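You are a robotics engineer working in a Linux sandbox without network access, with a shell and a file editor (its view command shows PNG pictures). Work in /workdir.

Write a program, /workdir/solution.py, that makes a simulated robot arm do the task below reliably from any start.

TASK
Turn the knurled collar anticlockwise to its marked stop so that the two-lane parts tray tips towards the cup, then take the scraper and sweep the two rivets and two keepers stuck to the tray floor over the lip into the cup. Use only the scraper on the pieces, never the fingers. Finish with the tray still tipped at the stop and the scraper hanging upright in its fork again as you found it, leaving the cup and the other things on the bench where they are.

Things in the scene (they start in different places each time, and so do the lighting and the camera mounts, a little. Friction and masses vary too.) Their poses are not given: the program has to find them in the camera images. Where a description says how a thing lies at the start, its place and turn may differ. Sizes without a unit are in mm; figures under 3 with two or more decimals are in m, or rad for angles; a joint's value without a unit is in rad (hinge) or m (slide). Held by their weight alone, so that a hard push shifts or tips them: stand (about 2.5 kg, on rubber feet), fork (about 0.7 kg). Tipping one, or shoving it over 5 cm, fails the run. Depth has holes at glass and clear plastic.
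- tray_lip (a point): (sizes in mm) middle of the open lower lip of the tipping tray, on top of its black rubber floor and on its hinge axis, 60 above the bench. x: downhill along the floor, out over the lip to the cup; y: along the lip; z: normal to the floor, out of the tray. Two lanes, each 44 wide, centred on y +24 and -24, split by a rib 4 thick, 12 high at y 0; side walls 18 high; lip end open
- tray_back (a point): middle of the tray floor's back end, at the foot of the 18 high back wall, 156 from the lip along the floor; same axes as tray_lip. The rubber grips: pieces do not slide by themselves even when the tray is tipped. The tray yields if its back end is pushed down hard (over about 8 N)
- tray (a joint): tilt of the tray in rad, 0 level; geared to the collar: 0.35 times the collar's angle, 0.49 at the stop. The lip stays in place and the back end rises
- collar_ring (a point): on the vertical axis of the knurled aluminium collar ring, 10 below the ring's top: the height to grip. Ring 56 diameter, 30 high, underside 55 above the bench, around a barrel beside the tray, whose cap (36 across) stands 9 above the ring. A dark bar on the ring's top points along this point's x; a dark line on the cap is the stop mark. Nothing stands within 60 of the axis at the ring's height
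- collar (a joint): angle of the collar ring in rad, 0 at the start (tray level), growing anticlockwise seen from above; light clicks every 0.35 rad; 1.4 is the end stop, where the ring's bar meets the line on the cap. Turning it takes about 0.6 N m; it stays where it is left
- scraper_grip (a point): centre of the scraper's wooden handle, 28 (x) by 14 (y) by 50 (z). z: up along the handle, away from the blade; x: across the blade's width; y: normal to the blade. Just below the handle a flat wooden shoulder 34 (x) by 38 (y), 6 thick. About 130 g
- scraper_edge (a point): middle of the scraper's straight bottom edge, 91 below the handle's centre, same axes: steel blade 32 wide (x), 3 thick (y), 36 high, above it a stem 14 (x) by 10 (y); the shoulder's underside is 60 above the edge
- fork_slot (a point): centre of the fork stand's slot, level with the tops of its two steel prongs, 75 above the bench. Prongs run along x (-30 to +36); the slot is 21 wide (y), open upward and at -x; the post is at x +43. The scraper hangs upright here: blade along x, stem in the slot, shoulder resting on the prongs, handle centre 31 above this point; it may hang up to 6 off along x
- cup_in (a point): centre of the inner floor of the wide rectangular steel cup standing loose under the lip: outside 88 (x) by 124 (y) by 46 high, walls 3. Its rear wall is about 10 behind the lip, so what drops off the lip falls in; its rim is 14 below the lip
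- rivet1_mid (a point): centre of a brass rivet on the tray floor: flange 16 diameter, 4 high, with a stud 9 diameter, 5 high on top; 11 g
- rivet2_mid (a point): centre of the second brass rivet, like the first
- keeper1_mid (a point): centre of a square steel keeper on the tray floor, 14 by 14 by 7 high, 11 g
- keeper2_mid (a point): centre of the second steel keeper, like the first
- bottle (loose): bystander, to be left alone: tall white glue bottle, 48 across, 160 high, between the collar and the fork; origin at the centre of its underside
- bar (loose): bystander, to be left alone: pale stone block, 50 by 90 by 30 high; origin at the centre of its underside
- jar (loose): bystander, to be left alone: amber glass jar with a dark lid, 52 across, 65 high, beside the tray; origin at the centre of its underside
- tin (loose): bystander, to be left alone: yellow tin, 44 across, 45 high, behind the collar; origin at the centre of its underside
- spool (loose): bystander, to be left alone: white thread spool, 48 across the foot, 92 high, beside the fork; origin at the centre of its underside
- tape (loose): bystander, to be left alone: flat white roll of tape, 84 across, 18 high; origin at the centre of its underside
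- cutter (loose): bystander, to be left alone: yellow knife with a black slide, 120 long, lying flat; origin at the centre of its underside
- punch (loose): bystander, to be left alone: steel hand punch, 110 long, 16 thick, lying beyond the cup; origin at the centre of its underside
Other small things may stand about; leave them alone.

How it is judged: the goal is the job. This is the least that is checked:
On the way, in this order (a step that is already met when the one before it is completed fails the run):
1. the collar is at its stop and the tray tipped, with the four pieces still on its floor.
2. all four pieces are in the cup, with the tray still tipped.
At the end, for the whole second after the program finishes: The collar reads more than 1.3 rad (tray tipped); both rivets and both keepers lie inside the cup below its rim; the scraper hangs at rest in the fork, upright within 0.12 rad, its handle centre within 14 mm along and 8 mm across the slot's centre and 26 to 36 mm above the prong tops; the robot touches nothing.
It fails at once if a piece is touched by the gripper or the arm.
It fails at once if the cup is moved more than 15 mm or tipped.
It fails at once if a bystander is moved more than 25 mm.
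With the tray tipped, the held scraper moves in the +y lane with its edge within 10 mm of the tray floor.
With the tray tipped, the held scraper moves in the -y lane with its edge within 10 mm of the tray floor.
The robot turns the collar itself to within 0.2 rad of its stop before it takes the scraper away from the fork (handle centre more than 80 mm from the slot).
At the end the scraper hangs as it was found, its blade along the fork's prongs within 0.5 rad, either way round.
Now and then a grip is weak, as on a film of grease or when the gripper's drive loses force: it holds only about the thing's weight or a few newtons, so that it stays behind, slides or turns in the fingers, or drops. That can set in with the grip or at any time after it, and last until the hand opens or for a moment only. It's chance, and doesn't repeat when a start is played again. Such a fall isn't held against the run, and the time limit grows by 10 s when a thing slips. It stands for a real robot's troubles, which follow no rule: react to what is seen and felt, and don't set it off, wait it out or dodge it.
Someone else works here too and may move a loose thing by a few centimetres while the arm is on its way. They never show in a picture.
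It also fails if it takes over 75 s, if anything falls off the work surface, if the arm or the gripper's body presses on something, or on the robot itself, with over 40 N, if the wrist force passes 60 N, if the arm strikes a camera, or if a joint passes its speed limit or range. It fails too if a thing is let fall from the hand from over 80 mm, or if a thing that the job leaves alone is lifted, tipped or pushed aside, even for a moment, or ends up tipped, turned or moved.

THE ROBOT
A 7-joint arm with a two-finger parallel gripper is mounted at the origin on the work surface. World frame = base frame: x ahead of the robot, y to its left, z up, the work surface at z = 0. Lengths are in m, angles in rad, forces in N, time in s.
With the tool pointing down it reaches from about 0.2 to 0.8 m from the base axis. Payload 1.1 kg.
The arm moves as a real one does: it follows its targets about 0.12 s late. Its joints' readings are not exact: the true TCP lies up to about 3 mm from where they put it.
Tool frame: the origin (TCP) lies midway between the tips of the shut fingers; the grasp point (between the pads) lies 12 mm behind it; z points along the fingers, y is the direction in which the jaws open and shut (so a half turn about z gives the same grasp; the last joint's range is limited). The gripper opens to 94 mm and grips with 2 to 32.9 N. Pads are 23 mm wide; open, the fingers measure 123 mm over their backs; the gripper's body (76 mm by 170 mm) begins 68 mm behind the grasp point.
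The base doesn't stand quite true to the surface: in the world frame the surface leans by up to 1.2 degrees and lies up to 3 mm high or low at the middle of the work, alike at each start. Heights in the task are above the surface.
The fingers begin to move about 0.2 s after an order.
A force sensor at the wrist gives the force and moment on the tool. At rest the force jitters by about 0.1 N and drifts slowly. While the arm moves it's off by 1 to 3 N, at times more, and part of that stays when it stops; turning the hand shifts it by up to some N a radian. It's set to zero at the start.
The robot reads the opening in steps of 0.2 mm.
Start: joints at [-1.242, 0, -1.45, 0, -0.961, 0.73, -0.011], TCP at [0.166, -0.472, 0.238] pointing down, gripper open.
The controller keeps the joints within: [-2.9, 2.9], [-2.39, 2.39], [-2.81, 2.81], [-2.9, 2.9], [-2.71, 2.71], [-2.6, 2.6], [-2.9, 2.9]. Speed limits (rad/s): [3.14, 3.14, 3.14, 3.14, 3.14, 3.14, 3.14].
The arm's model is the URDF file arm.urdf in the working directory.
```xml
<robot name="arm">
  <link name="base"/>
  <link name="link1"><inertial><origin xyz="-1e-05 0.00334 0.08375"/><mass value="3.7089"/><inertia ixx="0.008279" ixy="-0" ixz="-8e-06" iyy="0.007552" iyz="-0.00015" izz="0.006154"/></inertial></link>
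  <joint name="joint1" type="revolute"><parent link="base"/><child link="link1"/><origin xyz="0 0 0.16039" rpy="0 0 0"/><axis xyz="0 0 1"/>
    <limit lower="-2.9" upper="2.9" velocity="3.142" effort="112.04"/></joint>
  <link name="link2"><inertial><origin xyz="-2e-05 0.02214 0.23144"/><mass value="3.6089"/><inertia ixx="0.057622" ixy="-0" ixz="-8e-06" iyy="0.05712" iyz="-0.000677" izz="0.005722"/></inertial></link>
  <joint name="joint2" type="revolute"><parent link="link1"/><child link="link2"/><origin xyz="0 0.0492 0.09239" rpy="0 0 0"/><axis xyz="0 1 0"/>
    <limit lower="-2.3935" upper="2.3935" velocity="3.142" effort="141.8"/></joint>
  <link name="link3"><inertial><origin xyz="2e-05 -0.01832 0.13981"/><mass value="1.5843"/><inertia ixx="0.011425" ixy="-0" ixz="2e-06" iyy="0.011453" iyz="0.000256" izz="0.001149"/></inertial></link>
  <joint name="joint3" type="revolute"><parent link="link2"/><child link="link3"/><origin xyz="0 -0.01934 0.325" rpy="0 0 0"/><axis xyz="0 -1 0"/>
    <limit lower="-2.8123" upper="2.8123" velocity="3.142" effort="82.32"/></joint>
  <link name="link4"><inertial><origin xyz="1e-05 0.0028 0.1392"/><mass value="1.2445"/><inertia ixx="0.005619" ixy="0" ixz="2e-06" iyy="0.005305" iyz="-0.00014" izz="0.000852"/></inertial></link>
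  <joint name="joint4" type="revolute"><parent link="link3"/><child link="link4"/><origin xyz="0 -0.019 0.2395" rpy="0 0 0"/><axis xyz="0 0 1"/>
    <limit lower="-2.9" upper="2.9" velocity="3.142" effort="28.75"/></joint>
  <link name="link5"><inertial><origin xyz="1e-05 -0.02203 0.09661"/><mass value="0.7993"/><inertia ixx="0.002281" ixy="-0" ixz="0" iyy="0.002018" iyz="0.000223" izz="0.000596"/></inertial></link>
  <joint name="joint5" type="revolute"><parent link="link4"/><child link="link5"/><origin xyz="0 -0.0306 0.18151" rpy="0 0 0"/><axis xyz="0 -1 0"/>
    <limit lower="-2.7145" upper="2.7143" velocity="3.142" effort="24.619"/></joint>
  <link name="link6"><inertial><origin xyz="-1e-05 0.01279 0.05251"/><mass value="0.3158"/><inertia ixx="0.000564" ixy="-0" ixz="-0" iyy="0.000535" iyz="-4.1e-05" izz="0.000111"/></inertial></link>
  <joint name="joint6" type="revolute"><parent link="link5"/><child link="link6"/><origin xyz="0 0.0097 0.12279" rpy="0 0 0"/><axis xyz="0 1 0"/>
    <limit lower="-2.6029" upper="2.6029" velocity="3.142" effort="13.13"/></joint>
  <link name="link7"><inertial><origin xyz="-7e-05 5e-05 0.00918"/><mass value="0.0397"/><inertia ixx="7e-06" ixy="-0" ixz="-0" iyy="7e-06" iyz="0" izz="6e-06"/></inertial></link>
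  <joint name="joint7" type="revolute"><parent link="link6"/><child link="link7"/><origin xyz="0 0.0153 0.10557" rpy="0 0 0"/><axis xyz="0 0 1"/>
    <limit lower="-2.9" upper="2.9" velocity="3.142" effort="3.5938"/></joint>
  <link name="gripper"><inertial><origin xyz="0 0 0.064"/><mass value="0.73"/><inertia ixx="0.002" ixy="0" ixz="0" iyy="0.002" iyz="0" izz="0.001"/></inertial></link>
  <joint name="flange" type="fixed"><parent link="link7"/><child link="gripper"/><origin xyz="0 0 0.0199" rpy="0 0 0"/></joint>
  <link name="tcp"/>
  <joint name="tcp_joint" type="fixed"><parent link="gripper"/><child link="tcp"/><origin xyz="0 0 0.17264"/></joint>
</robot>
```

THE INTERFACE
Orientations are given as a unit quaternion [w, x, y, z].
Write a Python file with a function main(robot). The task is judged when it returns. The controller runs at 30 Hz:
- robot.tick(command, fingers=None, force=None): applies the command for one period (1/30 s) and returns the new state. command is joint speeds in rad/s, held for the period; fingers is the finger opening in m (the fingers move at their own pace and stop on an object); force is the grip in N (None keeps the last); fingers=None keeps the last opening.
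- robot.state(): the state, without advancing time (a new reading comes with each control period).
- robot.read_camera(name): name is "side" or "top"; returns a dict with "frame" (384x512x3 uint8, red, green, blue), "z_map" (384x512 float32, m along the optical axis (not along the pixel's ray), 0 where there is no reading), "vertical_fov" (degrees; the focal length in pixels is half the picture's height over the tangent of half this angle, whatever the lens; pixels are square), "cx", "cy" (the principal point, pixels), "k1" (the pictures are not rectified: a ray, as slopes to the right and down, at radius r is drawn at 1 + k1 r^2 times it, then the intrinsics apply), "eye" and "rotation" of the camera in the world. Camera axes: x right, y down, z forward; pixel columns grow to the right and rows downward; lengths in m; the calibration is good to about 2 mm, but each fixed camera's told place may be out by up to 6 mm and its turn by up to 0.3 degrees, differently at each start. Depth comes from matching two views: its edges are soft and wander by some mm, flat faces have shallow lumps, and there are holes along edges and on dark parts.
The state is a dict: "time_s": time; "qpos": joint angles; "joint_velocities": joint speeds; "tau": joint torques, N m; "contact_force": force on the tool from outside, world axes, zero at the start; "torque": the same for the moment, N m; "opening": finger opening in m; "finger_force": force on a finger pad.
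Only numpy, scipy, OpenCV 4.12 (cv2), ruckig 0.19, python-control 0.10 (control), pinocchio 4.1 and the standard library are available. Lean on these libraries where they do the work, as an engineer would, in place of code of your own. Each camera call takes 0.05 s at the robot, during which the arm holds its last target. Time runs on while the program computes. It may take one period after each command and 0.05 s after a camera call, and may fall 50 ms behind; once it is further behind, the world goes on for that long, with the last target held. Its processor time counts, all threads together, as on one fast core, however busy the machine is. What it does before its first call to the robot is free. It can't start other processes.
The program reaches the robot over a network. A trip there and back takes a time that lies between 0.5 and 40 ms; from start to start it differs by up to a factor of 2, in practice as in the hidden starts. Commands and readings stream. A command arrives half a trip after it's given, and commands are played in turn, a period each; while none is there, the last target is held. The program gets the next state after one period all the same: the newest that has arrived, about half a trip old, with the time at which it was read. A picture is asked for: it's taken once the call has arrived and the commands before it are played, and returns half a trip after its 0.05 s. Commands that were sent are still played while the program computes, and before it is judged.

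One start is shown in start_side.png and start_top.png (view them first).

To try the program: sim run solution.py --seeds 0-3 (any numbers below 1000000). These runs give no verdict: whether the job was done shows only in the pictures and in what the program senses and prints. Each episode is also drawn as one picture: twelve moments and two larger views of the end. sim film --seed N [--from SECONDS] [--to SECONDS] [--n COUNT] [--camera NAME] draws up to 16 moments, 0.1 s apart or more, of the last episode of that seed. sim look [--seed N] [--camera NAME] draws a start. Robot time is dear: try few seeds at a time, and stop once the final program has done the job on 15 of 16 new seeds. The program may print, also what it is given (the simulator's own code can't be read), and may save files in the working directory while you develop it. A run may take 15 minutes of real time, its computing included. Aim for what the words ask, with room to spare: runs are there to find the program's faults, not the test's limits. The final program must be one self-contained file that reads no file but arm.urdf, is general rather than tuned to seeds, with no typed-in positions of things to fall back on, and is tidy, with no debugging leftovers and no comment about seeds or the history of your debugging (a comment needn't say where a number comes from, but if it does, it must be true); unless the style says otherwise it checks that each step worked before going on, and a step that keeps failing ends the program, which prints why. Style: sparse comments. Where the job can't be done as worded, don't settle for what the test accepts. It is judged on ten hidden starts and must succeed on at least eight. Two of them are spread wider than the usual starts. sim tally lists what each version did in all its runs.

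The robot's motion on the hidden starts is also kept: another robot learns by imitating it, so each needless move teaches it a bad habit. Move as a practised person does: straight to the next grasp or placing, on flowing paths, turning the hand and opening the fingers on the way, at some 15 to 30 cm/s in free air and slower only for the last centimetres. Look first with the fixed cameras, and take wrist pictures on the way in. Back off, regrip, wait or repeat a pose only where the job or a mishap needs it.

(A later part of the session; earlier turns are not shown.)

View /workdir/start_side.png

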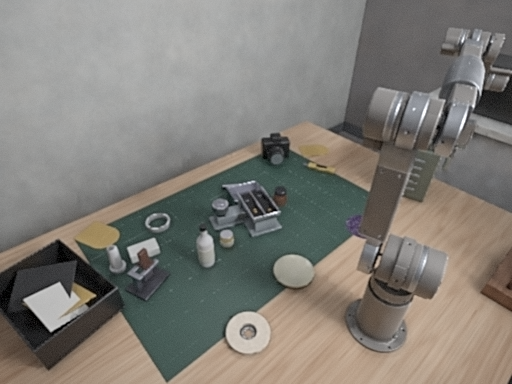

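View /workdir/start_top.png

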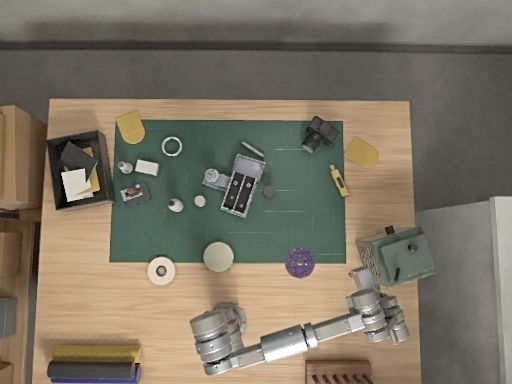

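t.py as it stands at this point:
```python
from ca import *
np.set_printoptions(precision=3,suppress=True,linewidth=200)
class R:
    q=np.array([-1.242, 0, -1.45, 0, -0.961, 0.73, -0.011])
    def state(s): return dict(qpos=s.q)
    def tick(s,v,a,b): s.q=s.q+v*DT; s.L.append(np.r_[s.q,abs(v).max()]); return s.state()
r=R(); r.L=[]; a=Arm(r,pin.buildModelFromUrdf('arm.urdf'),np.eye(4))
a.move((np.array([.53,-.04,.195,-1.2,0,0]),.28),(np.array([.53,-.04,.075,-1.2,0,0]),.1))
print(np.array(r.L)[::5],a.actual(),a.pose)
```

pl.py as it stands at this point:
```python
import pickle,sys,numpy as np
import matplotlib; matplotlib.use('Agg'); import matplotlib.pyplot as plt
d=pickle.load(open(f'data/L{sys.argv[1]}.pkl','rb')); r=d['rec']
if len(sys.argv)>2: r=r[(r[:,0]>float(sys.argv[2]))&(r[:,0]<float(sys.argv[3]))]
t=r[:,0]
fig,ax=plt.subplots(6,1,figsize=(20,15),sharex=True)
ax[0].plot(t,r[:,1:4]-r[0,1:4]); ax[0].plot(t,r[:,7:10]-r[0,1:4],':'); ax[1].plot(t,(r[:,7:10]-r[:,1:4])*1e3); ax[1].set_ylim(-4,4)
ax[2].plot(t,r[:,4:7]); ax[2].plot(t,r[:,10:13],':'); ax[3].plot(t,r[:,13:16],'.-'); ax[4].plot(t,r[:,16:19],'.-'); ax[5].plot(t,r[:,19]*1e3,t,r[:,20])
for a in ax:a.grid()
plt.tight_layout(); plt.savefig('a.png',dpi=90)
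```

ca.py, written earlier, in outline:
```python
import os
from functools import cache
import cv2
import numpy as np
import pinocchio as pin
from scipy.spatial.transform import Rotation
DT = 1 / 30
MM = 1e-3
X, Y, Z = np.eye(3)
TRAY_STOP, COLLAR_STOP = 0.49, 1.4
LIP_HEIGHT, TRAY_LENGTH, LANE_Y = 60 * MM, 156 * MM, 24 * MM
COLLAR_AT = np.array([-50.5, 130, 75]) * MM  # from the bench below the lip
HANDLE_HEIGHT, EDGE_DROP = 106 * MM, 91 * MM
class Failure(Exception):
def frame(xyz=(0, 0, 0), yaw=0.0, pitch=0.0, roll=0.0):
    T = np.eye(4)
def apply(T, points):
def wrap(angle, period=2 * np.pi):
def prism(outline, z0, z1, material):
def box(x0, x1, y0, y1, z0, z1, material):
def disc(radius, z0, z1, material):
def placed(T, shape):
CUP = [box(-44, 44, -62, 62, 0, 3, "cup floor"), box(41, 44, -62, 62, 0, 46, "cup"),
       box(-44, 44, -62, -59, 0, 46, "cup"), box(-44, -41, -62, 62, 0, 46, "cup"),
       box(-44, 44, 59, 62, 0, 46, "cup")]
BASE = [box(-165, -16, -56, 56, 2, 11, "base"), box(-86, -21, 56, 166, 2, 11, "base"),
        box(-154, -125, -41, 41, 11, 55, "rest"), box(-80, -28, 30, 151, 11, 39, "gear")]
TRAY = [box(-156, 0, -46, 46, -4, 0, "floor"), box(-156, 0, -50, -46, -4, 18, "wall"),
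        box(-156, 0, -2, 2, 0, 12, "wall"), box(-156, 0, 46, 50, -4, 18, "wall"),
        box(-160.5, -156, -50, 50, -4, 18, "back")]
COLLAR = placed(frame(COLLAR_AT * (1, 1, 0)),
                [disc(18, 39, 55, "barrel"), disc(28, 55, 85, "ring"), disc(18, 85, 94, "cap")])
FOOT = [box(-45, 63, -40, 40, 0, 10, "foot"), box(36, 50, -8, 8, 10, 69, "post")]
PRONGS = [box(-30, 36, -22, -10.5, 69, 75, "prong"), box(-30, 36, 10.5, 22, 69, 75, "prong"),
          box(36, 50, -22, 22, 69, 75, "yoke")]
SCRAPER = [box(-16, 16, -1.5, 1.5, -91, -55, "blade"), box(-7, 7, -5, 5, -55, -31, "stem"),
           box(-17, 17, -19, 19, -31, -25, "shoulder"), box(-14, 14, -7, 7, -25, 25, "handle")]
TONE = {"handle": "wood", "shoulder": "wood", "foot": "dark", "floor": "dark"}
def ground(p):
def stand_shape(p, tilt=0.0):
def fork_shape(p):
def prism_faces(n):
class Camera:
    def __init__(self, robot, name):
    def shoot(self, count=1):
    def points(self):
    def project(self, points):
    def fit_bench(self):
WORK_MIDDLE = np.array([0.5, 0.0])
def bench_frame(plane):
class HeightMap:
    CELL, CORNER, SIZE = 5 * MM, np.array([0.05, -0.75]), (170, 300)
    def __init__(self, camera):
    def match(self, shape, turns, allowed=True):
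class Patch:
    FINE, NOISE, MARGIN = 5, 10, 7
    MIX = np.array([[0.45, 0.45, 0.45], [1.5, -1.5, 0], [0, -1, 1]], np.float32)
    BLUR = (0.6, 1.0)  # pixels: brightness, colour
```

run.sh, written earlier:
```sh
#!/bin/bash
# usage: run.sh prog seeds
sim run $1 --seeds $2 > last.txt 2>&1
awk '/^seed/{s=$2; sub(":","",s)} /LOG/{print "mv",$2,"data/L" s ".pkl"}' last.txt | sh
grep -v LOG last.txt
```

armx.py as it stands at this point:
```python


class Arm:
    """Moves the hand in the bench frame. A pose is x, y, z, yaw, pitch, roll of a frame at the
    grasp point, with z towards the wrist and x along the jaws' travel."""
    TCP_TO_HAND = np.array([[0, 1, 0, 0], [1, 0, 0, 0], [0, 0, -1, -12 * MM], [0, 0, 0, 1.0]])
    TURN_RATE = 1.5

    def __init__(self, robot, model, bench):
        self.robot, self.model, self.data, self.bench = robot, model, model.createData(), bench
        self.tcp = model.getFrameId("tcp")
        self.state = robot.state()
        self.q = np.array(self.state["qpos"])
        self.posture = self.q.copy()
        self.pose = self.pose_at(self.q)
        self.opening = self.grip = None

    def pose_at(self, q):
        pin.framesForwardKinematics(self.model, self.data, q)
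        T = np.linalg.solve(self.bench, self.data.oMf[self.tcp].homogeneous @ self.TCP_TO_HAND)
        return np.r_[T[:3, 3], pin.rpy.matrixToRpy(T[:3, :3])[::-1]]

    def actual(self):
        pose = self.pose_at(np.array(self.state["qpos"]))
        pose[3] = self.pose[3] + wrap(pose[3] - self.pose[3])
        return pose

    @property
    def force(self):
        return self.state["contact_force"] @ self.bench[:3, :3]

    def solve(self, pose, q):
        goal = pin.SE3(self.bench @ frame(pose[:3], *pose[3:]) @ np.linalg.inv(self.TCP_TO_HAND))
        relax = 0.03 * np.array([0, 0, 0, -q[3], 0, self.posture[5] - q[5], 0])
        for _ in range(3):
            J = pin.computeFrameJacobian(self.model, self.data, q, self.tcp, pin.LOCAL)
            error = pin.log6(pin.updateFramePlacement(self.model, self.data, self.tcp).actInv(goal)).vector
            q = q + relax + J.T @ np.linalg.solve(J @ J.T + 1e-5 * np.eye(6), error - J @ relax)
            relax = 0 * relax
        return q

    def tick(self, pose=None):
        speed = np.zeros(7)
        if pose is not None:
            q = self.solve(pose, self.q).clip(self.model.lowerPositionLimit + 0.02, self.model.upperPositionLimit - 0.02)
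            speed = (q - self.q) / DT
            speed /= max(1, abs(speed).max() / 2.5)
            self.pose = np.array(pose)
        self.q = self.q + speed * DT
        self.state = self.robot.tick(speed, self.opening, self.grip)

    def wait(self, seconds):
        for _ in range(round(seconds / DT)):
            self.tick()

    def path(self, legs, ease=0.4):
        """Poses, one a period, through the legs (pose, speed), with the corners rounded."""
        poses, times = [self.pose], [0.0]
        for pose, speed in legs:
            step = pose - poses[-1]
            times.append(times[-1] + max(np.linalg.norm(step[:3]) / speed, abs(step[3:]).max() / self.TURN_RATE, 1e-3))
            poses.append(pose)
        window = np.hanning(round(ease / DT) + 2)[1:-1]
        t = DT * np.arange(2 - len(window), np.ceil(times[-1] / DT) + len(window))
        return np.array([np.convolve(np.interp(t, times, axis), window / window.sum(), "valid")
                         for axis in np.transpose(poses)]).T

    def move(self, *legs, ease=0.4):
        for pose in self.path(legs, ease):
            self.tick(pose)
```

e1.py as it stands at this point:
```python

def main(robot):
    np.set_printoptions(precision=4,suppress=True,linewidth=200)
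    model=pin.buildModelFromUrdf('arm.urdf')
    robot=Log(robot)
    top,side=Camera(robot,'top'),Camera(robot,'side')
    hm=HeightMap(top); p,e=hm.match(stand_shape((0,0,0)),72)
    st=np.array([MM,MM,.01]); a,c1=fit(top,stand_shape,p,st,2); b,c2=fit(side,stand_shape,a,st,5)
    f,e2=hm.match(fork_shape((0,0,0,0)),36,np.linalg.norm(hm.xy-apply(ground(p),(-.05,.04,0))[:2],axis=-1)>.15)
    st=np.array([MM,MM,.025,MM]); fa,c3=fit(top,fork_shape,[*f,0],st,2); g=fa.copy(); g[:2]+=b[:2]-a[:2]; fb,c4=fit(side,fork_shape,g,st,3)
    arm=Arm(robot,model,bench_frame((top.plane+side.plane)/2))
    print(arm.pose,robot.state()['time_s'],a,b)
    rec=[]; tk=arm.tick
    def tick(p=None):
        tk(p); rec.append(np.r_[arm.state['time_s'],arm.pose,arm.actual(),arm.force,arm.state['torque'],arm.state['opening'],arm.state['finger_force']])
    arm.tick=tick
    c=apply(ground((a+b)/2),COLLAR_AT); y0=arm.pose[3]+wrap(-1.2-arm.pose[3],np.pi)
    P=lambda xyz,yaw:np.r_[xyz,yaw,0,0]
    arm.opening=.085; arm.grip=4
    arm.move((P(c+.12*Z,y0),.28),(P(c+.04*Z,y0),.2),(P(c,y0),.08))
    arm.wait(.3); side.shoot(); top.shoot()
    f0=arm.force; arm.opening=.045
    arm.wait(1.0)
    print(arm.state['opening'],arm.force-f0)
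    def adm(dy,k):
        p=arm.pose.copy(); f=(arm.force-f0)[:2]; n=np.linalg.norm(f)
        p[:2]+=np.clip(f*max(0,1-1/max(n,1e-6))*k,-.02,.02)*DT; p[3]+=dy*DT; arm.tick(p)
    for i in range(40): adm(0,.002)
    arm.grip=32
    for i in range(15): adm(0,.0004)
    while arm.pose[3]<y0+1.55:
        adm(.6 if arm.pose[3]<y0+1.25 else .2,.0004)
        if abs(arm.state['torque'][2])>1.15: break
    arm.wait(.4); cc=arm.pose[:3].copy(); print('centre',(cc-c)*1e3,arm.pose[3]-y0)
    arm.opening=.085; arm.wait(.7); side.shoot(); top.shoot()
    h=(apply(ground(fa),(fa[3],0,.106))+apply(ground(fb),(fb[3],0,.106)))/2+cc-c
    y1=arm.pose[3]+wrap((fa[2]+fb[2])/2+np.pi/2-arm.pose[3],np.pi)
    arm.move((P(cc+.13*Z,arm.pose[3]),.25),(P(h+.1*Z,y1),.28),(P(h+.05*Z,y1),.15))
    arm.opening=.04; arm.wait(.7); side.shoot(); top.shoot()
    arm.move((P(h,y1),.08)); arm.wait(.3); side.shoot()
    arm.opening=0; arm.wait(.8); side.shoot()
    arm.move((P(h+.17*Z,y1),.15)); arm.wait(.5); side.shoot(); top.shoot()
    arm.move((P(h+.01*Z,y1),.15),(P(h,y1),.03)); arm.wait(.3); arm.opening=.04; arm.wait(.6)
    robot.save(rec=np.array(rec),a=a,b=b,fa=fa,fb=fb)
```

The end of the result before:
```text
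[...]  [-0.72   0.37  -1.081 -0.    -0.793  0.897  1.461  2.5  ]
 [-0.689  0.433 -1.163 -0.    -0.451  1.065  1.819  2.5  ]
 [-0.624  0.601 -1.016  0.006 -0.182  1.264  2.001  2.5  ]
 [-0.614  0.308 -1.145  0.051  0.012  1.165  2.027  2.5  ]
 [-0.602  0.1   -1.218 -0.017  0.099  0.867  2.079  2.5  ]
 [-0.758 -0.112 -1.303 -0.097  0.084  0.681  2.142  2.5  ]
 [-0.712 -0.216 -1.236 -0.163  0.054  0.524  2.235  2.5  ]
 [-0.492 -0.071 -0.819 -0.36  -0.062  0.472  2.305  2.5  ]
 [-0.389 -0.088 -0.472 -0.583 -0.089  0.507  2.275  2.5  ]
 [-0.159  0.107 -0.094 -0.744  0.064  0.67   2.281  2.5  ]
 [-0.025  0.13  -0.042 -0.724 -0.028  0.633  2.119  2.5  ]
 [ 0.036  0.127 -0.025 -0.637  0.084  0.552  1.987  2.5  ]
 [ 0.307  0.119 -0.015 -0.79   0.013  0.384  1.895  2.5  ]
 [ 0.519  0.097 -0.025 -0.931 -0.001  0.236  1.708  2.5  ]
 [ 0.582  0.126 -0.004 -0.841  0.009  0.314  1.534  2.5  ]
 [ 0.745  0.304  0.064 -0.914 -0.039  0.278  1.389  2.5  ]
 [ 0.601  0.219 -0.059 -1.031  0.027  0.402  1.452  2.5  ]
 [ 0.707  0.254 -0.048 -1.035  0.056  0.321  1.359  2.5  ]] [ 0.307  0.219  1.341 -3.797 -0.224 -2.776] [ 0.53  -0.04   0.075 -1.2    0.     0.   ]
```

```bash
cd /workdir; python - <<'E'
s=open('armx.py').read()
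s=s.replace("""            J = pin.computeFrameJacobian(self.model, self.data, q, self.tcp, pin.LOCAL)
            error = pin.log6(pin.updateFramePlacement(self.model, self.data, self.tcp).actInv(goal)).vector
""","""            pin.framesForwardKinematics(self.model, self.data, q)
            error = pin.log6(self.data.oMf[self.tcp].actInv(goal)).vector
            J = pin.computeFrameJacobian(self.model, self.data, q, self.tcp, pin.LOCAL)
""")
open('armx.py','w').write(s)
E
cat core.py armx.py > ca.py; python t.py
```

```text
[[-1.242 -0.    -1.45  -0.    -0.961  0.73  -0.011  0.011]
 [-1.222 -0.016 -1.467 -0.    -0.966  0.723  0.04   0.623]
 [-1.15  -0.066 -1.521 -0.    -0.983  0.703  0.221  1.272]
 [-1.058 -0.116 -1.575 -0.    -0.998  0.684  0.439  1.326]
 [-0.96  -0.155 -1.618 -0.    -1.008  0.67   0.664  1.363]
 [-0.857 -0.181 -1.651 -0.    -1.012  0.66   0.894  1.39 ]
 [-0.75  -0.194 -1.671 -0.    -1.009  0.655  1.127  1.405]
 [-0.643 -0.192 -1.68  -0.    -1.     0.653  1.361  1.405]
 [-0.537 -0.176 -1.678 -0.    -0.986  0.654  1.594  1.39 ]
 [-0.434 -0.146 -1.663 -0.    -0.966  0.659  1.823  1.363]
 [-0.337 -0.103 -1.637 -0.    -0.942  0.666  2.047  1.327]
 [-0.247 -0.049 -1.599 -0.    -0.914  0.678  2.264  1.284]
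 [-0.164  0.016 -1.549 -0.    -0.885  0.693  2.473  1.237]
 [-0.101  0.077 -1.503 -0.    -0.857  0.704  2.642  0.738]
 [-0.085  0.1   -1.51  -0.    -0.84   0.692  2.685  0.142]
 [-0.085  0.109 -1.536  0.    -0.826  0.671  2.686  0.156]
 [-0.085  0.119 -1.561  0.    -0.81   0.652  2.686  0.15 ]
 [-0.085  0.13  -1.586  0.    -0.791  0.634  2.686  0.144]
 [-0.085  0.143 -1.609  0.    -0.772  0.618  2.686  0.138]
 [-0.085  0.157 -1.631  0.    -0.75   0.604  2.686  0.133]
 [-0.085  0.17  -1.651  0.    -0.728  0.592  2.686  0.119]
 [-0.085  0.175 -1.66   0.    -0.714  0.593  2.686  0.063]] [ 0.53  -0.04   0.075 -1.2    0.     0.   ] [ 0.53  -0.04   0.075 -1.2    0.     0.   ]
```

```bash
cd /workdir; sed -i 's/y0=arm.pose\[3\]+wrap(-1.2-arm.pose\[3\],np.pi)/y0=1.0/' e1.py; cat core.py armx.py logx.py e1.py > exp.py; ./run.sh exp.py 3-4; python pl.py 3
```

View /workdir/a.png

```text
seed 3: ran (23.07 s, 0.47 s of it while the program computed)
  peaks (forces smoothed over 0.04 s; joint_speed as a share of its limit): {'wrist_N': 6.92, 'joint_speed': 0.21}
  printed:
    [ 0.1667 -0.4707  0.2462  0.3388  0.0027  0.001 ] 0.7083 [ 0.5842 -0.1736  0.0568] [ 0.5827 -0.1645  0.0571]
    0.055842 [-0.0017 -1.3021  0.2228]
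    centre [0.288  2.0752 0.    ] 1.4600000000000057
seed 4: ran (23.48 s, 0.47 s of it while the program computed)
  peaks (forces smoothed over 0.04 s; joint_speed as a share of its limit): {'wrist_N': 10.24, 'joint_speed': 0.25}
  printed:
    [ 0.1661 -0.4693  0.2583  0.3388  0.0025 -0.0051] 0.7167 [ 0.6083 -0.1005 -0.3291] [ 0.6122 -0.0965 -0.3155]
    0.055842 [ 0.1731 -3.7284  0.3658]
    centre [ 0.4448 -8.2459  0.    ] 1.446666666666672
seed 3 drawn, picture: /workdir/pics/film_21_3.png
seed 4 drawn, picture: /workdir/pics/film_21_4.png
2 run
```

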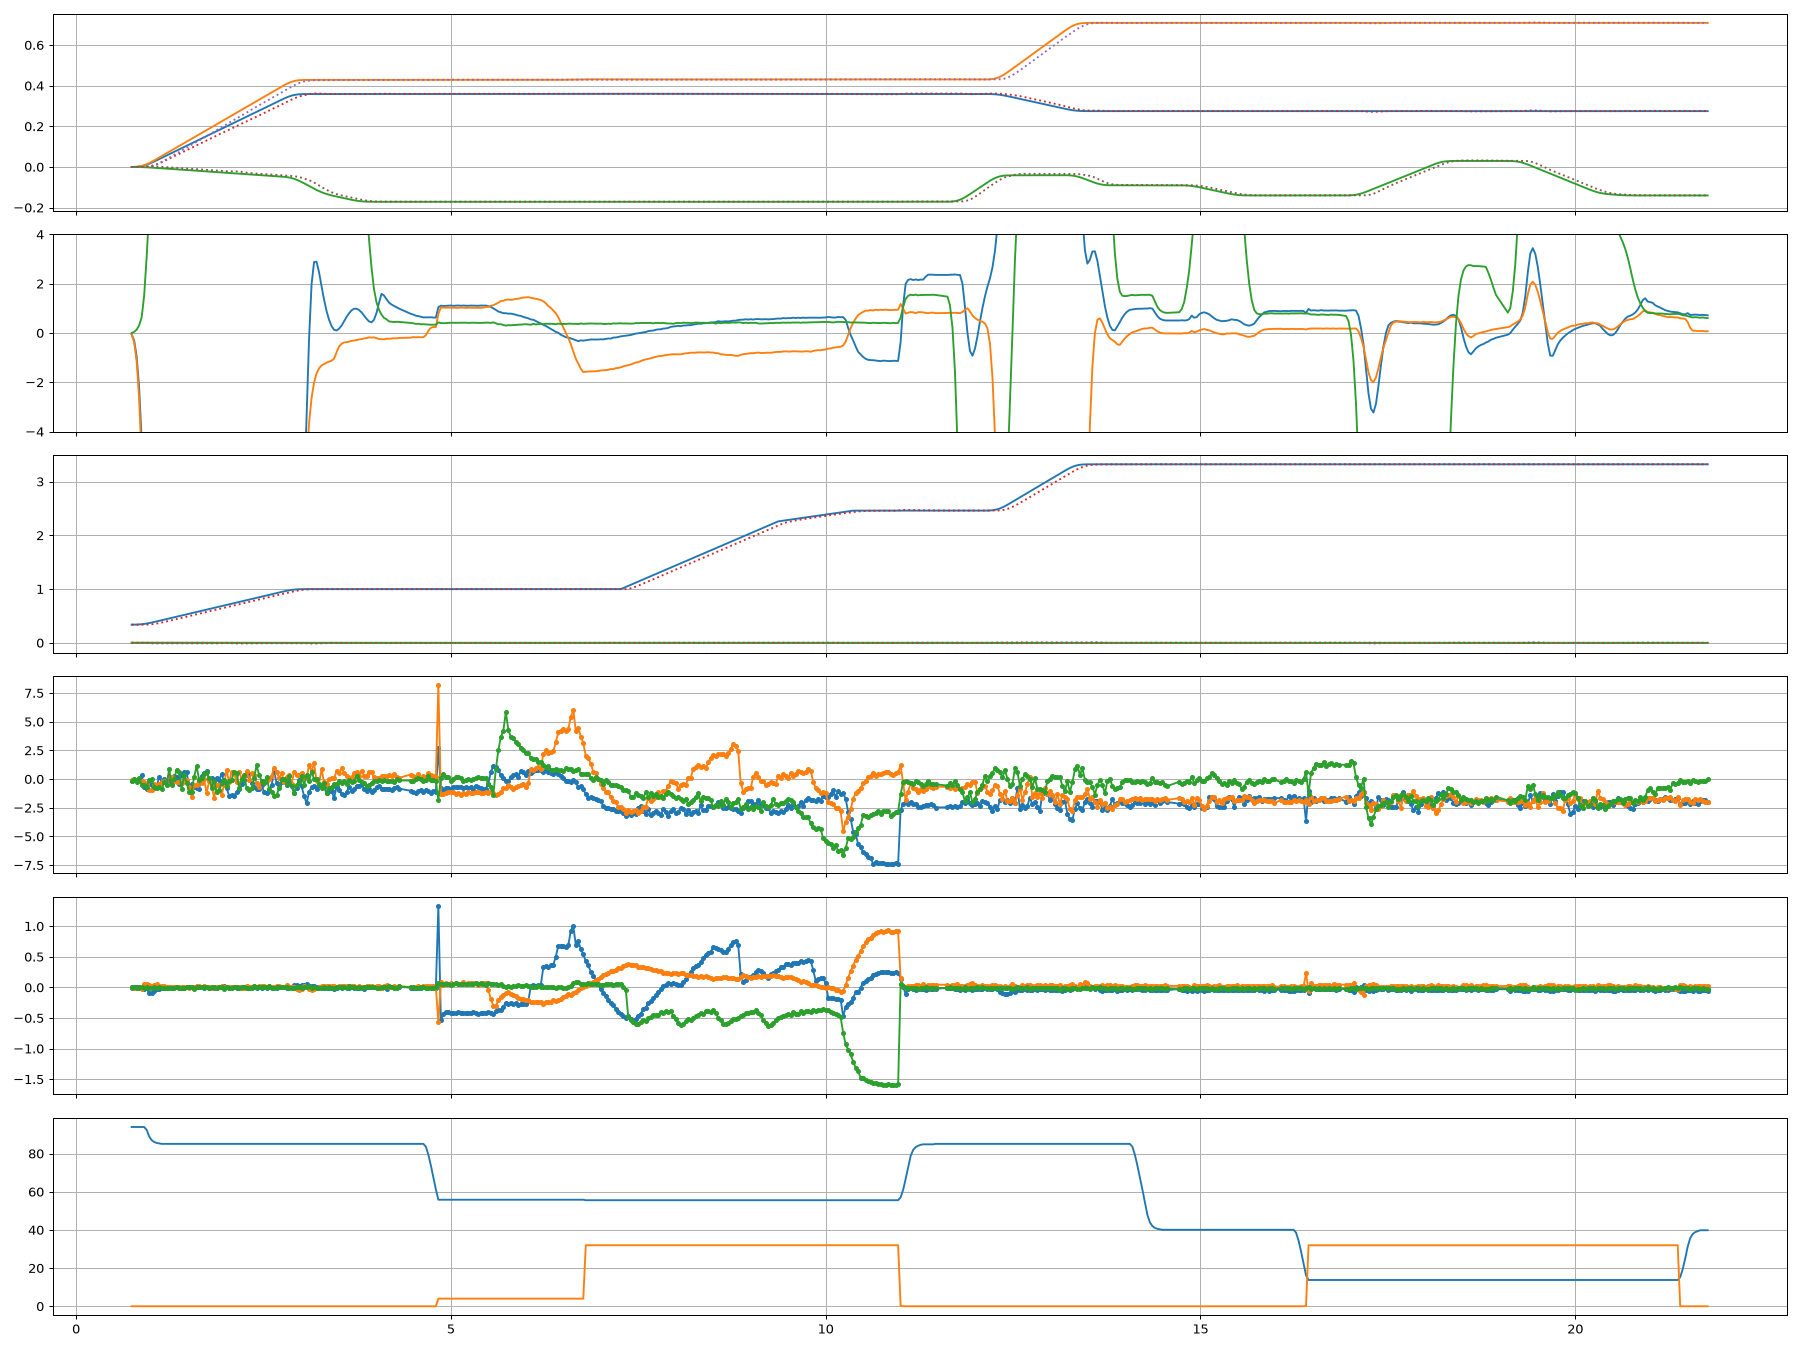

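```bash
cd /workdir; python pl.py 4; cat > t.py <<'E'
from ca import *
import pickle
np.set_printoptions(precision=1,suppress=True,linewidth=200)
class R:
    def __init__(s,d): s.it=iter(d['shots'])
    def read_camera(s,n): return next(s.it)[2]
rows=[]
for s in (3,4):
    d=pickle.load(open(f'data/L{s}.pkl','rb')); r=R(d); top,side=Camera(r,'top'),Camera(r,'side'); t=[]
    for n,i,c in d['shots'][4:]:
        if n=='side':
            uv=np.round(side.project(d['rec'][i-1,7:10]))+.5
            t.append(cv2.resize(cv2.getRectSubPix(c['frame'],(100,120),uv),None,fx=4,fy=4,interpolation=cv2.INTER_LANCZOS4))
    rows.append(np.hstack([t[0],t[1],t[2],t[4],t[5]]))
    rec=d['rec']; m=(rec[:,20]>3)&(rec[:,19]>.05)
    print((rec[m][::8,7:10]-rec[m][0,1:4])*1e3)
cv2.imwrite('b.png',np.uint8(((np.vstack(rows)[...,::-1]/255)**.75*280).clip(0,255)))
E
python t.py
```

View /workdir/a.png

View /workdir/b.png

```text
[[ 1.   0.8  0.4]
 [ 1.1  1.   0.4]
 [ 1.1  1.   0.4]
 [ 1.1  1.   0.4]
 [ 1.1  1.   0.3]
 [ 1.1  1.   0.4]
 [ 1.1  0.9  0.4]
 [ 1.1  0.9  0.4]
 [ 1.2  1.1  0.4]
 [ 1.2  1.2  0.4]
 [ 1.2  1.2  0.4]
 [ 1.2  1.3  0.4]
 [ 1.2  1.3  0.4]
 [ 1.2  1.3  0.4]
 [ 1.2  1.4  0.4]
 [ 1.2  1.4  0.4]
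 [ 1.1  1.6  0.4]
 [ 1.1  1.6  0.4]
 [ 1.   1.6  0.4]
 [ 1.   1.7  0.4]
 [ 1.   1.7  0.5]
 [-0.5  2.8  0.4]
 [-0.8  3.   0.4]
 [-0.8  3.   0.4]]
[[ 0.5 -0.2  0.6]
 [ 0.5 -0.2  0.6]
 [ 0.5 -0.2  0.7]
 [ 0.5 -0.2  0.6]
 [ 0.5 -0.2  0. ]
 [ 0.4 -0.1 -0.9]
 [ 0.4 -0.1 -0.9]
 [ 0.4 -0.1 -0.9]
 [ 0.4 -0.1 -0.9]
 [ 0.4 -0.1 -0.9]
 [ 0.3 -0.2 -0.9]
 [ 0.2 -0.5 -0.9]
 [ 0.1 -0.9 -0.9]
 [ 0.  -1.2 -0.9]
 [ 0.1 -1.6 -0.9]
 [ 0.2 -1.9 -0.9]
 [ 0.3 -2.3 -0.9]
 [ 0.5 -2.6 -0.9]
 [ 0.6 -2.7 -0.9]
 [ 0.7 -2.8 -0.9]
 [ 0.8 -2.9 -0.9]
 [ 0.8 -3.  -0.9]
 [ 0.8 -3.  -0.9]]
```

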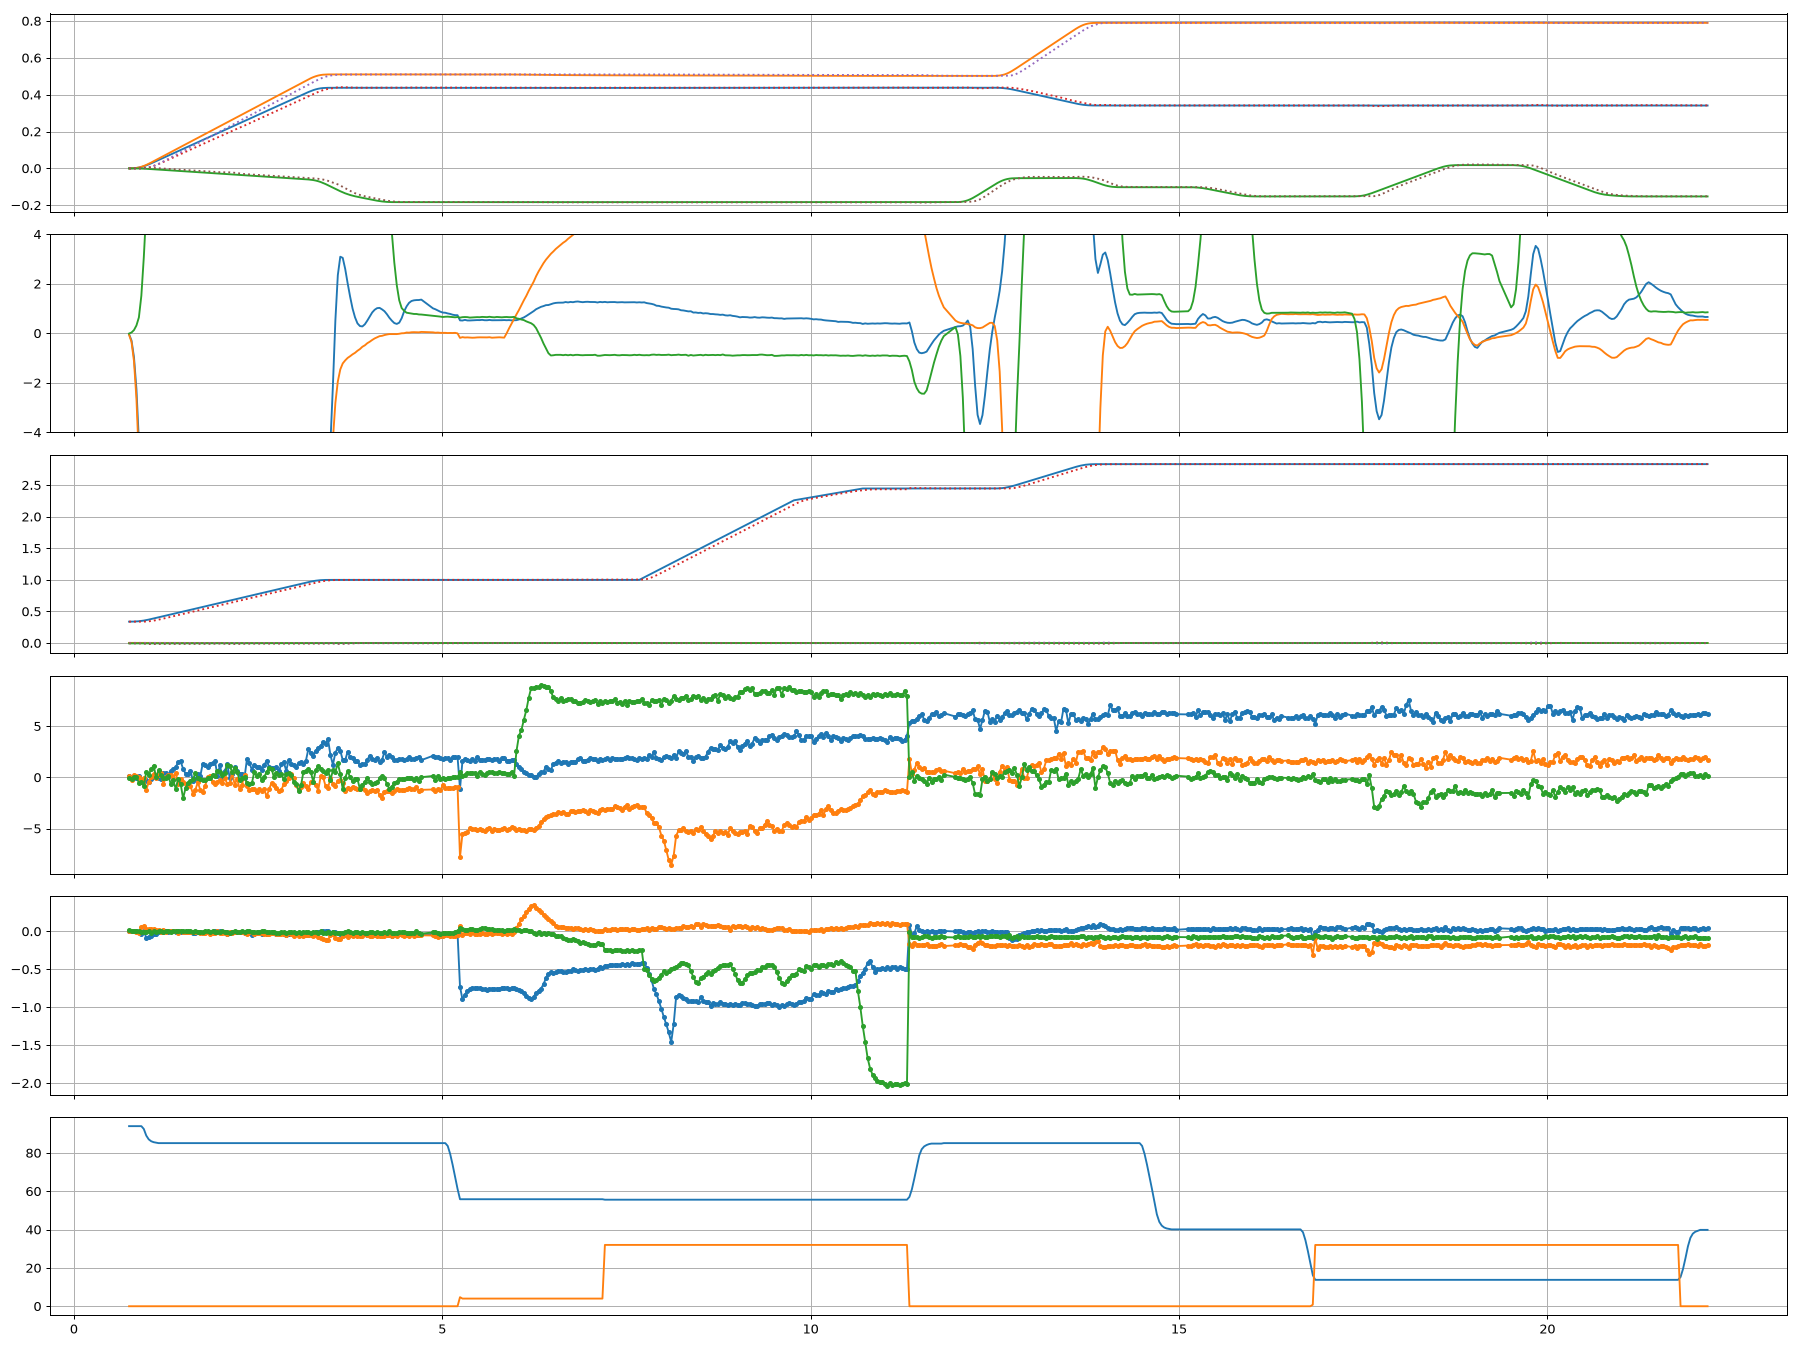

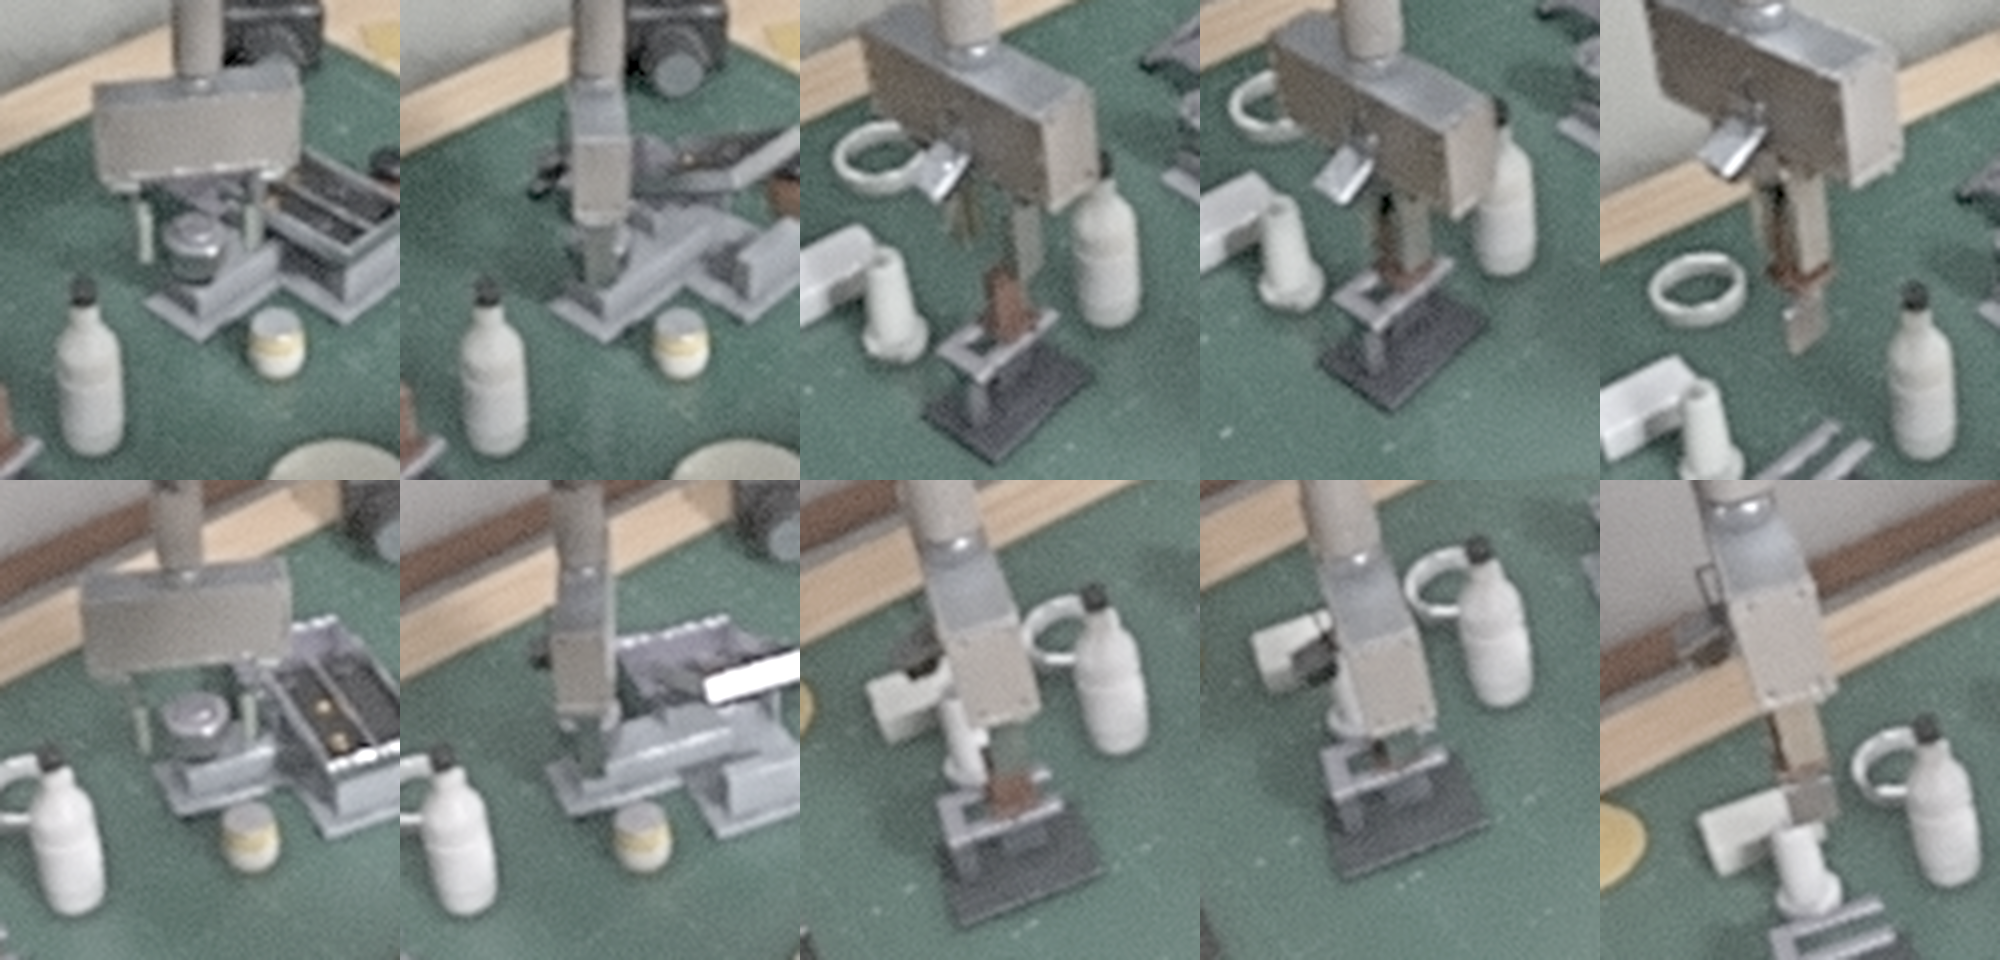

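```bash
cd /workdir; cat > t.py <<'E'
from ca import *
import pickle
import matplotlib; matplotlib.use('Agg'); import matplotlib.pyplot as plt
class R:
    def __init__(s,d): s.it=iter(d['shots'])
    def read_camera(s,n): return next(s.it)[2]
fig,ax=plt.subplots(2,3,figsize=(21,14))
for k,s in enumerate((3,4)):
    d=pickle.load(open(f'data/L{s}.pkl','rb')); r=R(d); top,side=Camera(r,'top'),Camera(r,'side'); t=[]
    off=np.r_[(d['a']-d['b'])[:2]/2,0]
    for n,i,c in d['shots'][4:]:
        cam=top if n=='top' else side; cam.shoot(); p=d['rec'][i-1,7:13]
        if n=='top': continue
        P=apply(np.linalg.inv(frame(p[:3],*p[3:])),cam.points().reshape(-1,3)+off)*1e3
        m=(abs(P[:,:2])<130).all(1)&(P[:,2]>-20)&(P[:,2]<200)&(P[:,2]+p[2]*1e3>165); P=P[m]
        for a,(u,v) in zip(ax[k],((0,2),(1,2),(0,1))): a.plot(P[:,u],P[:,v],'.',ms=3); a.set_aspect(1); a.grid(True)
plt.tight_layout(); plt.savefig('a.png',dpi=85)
E
python t.py
```

View /workdir/a.png

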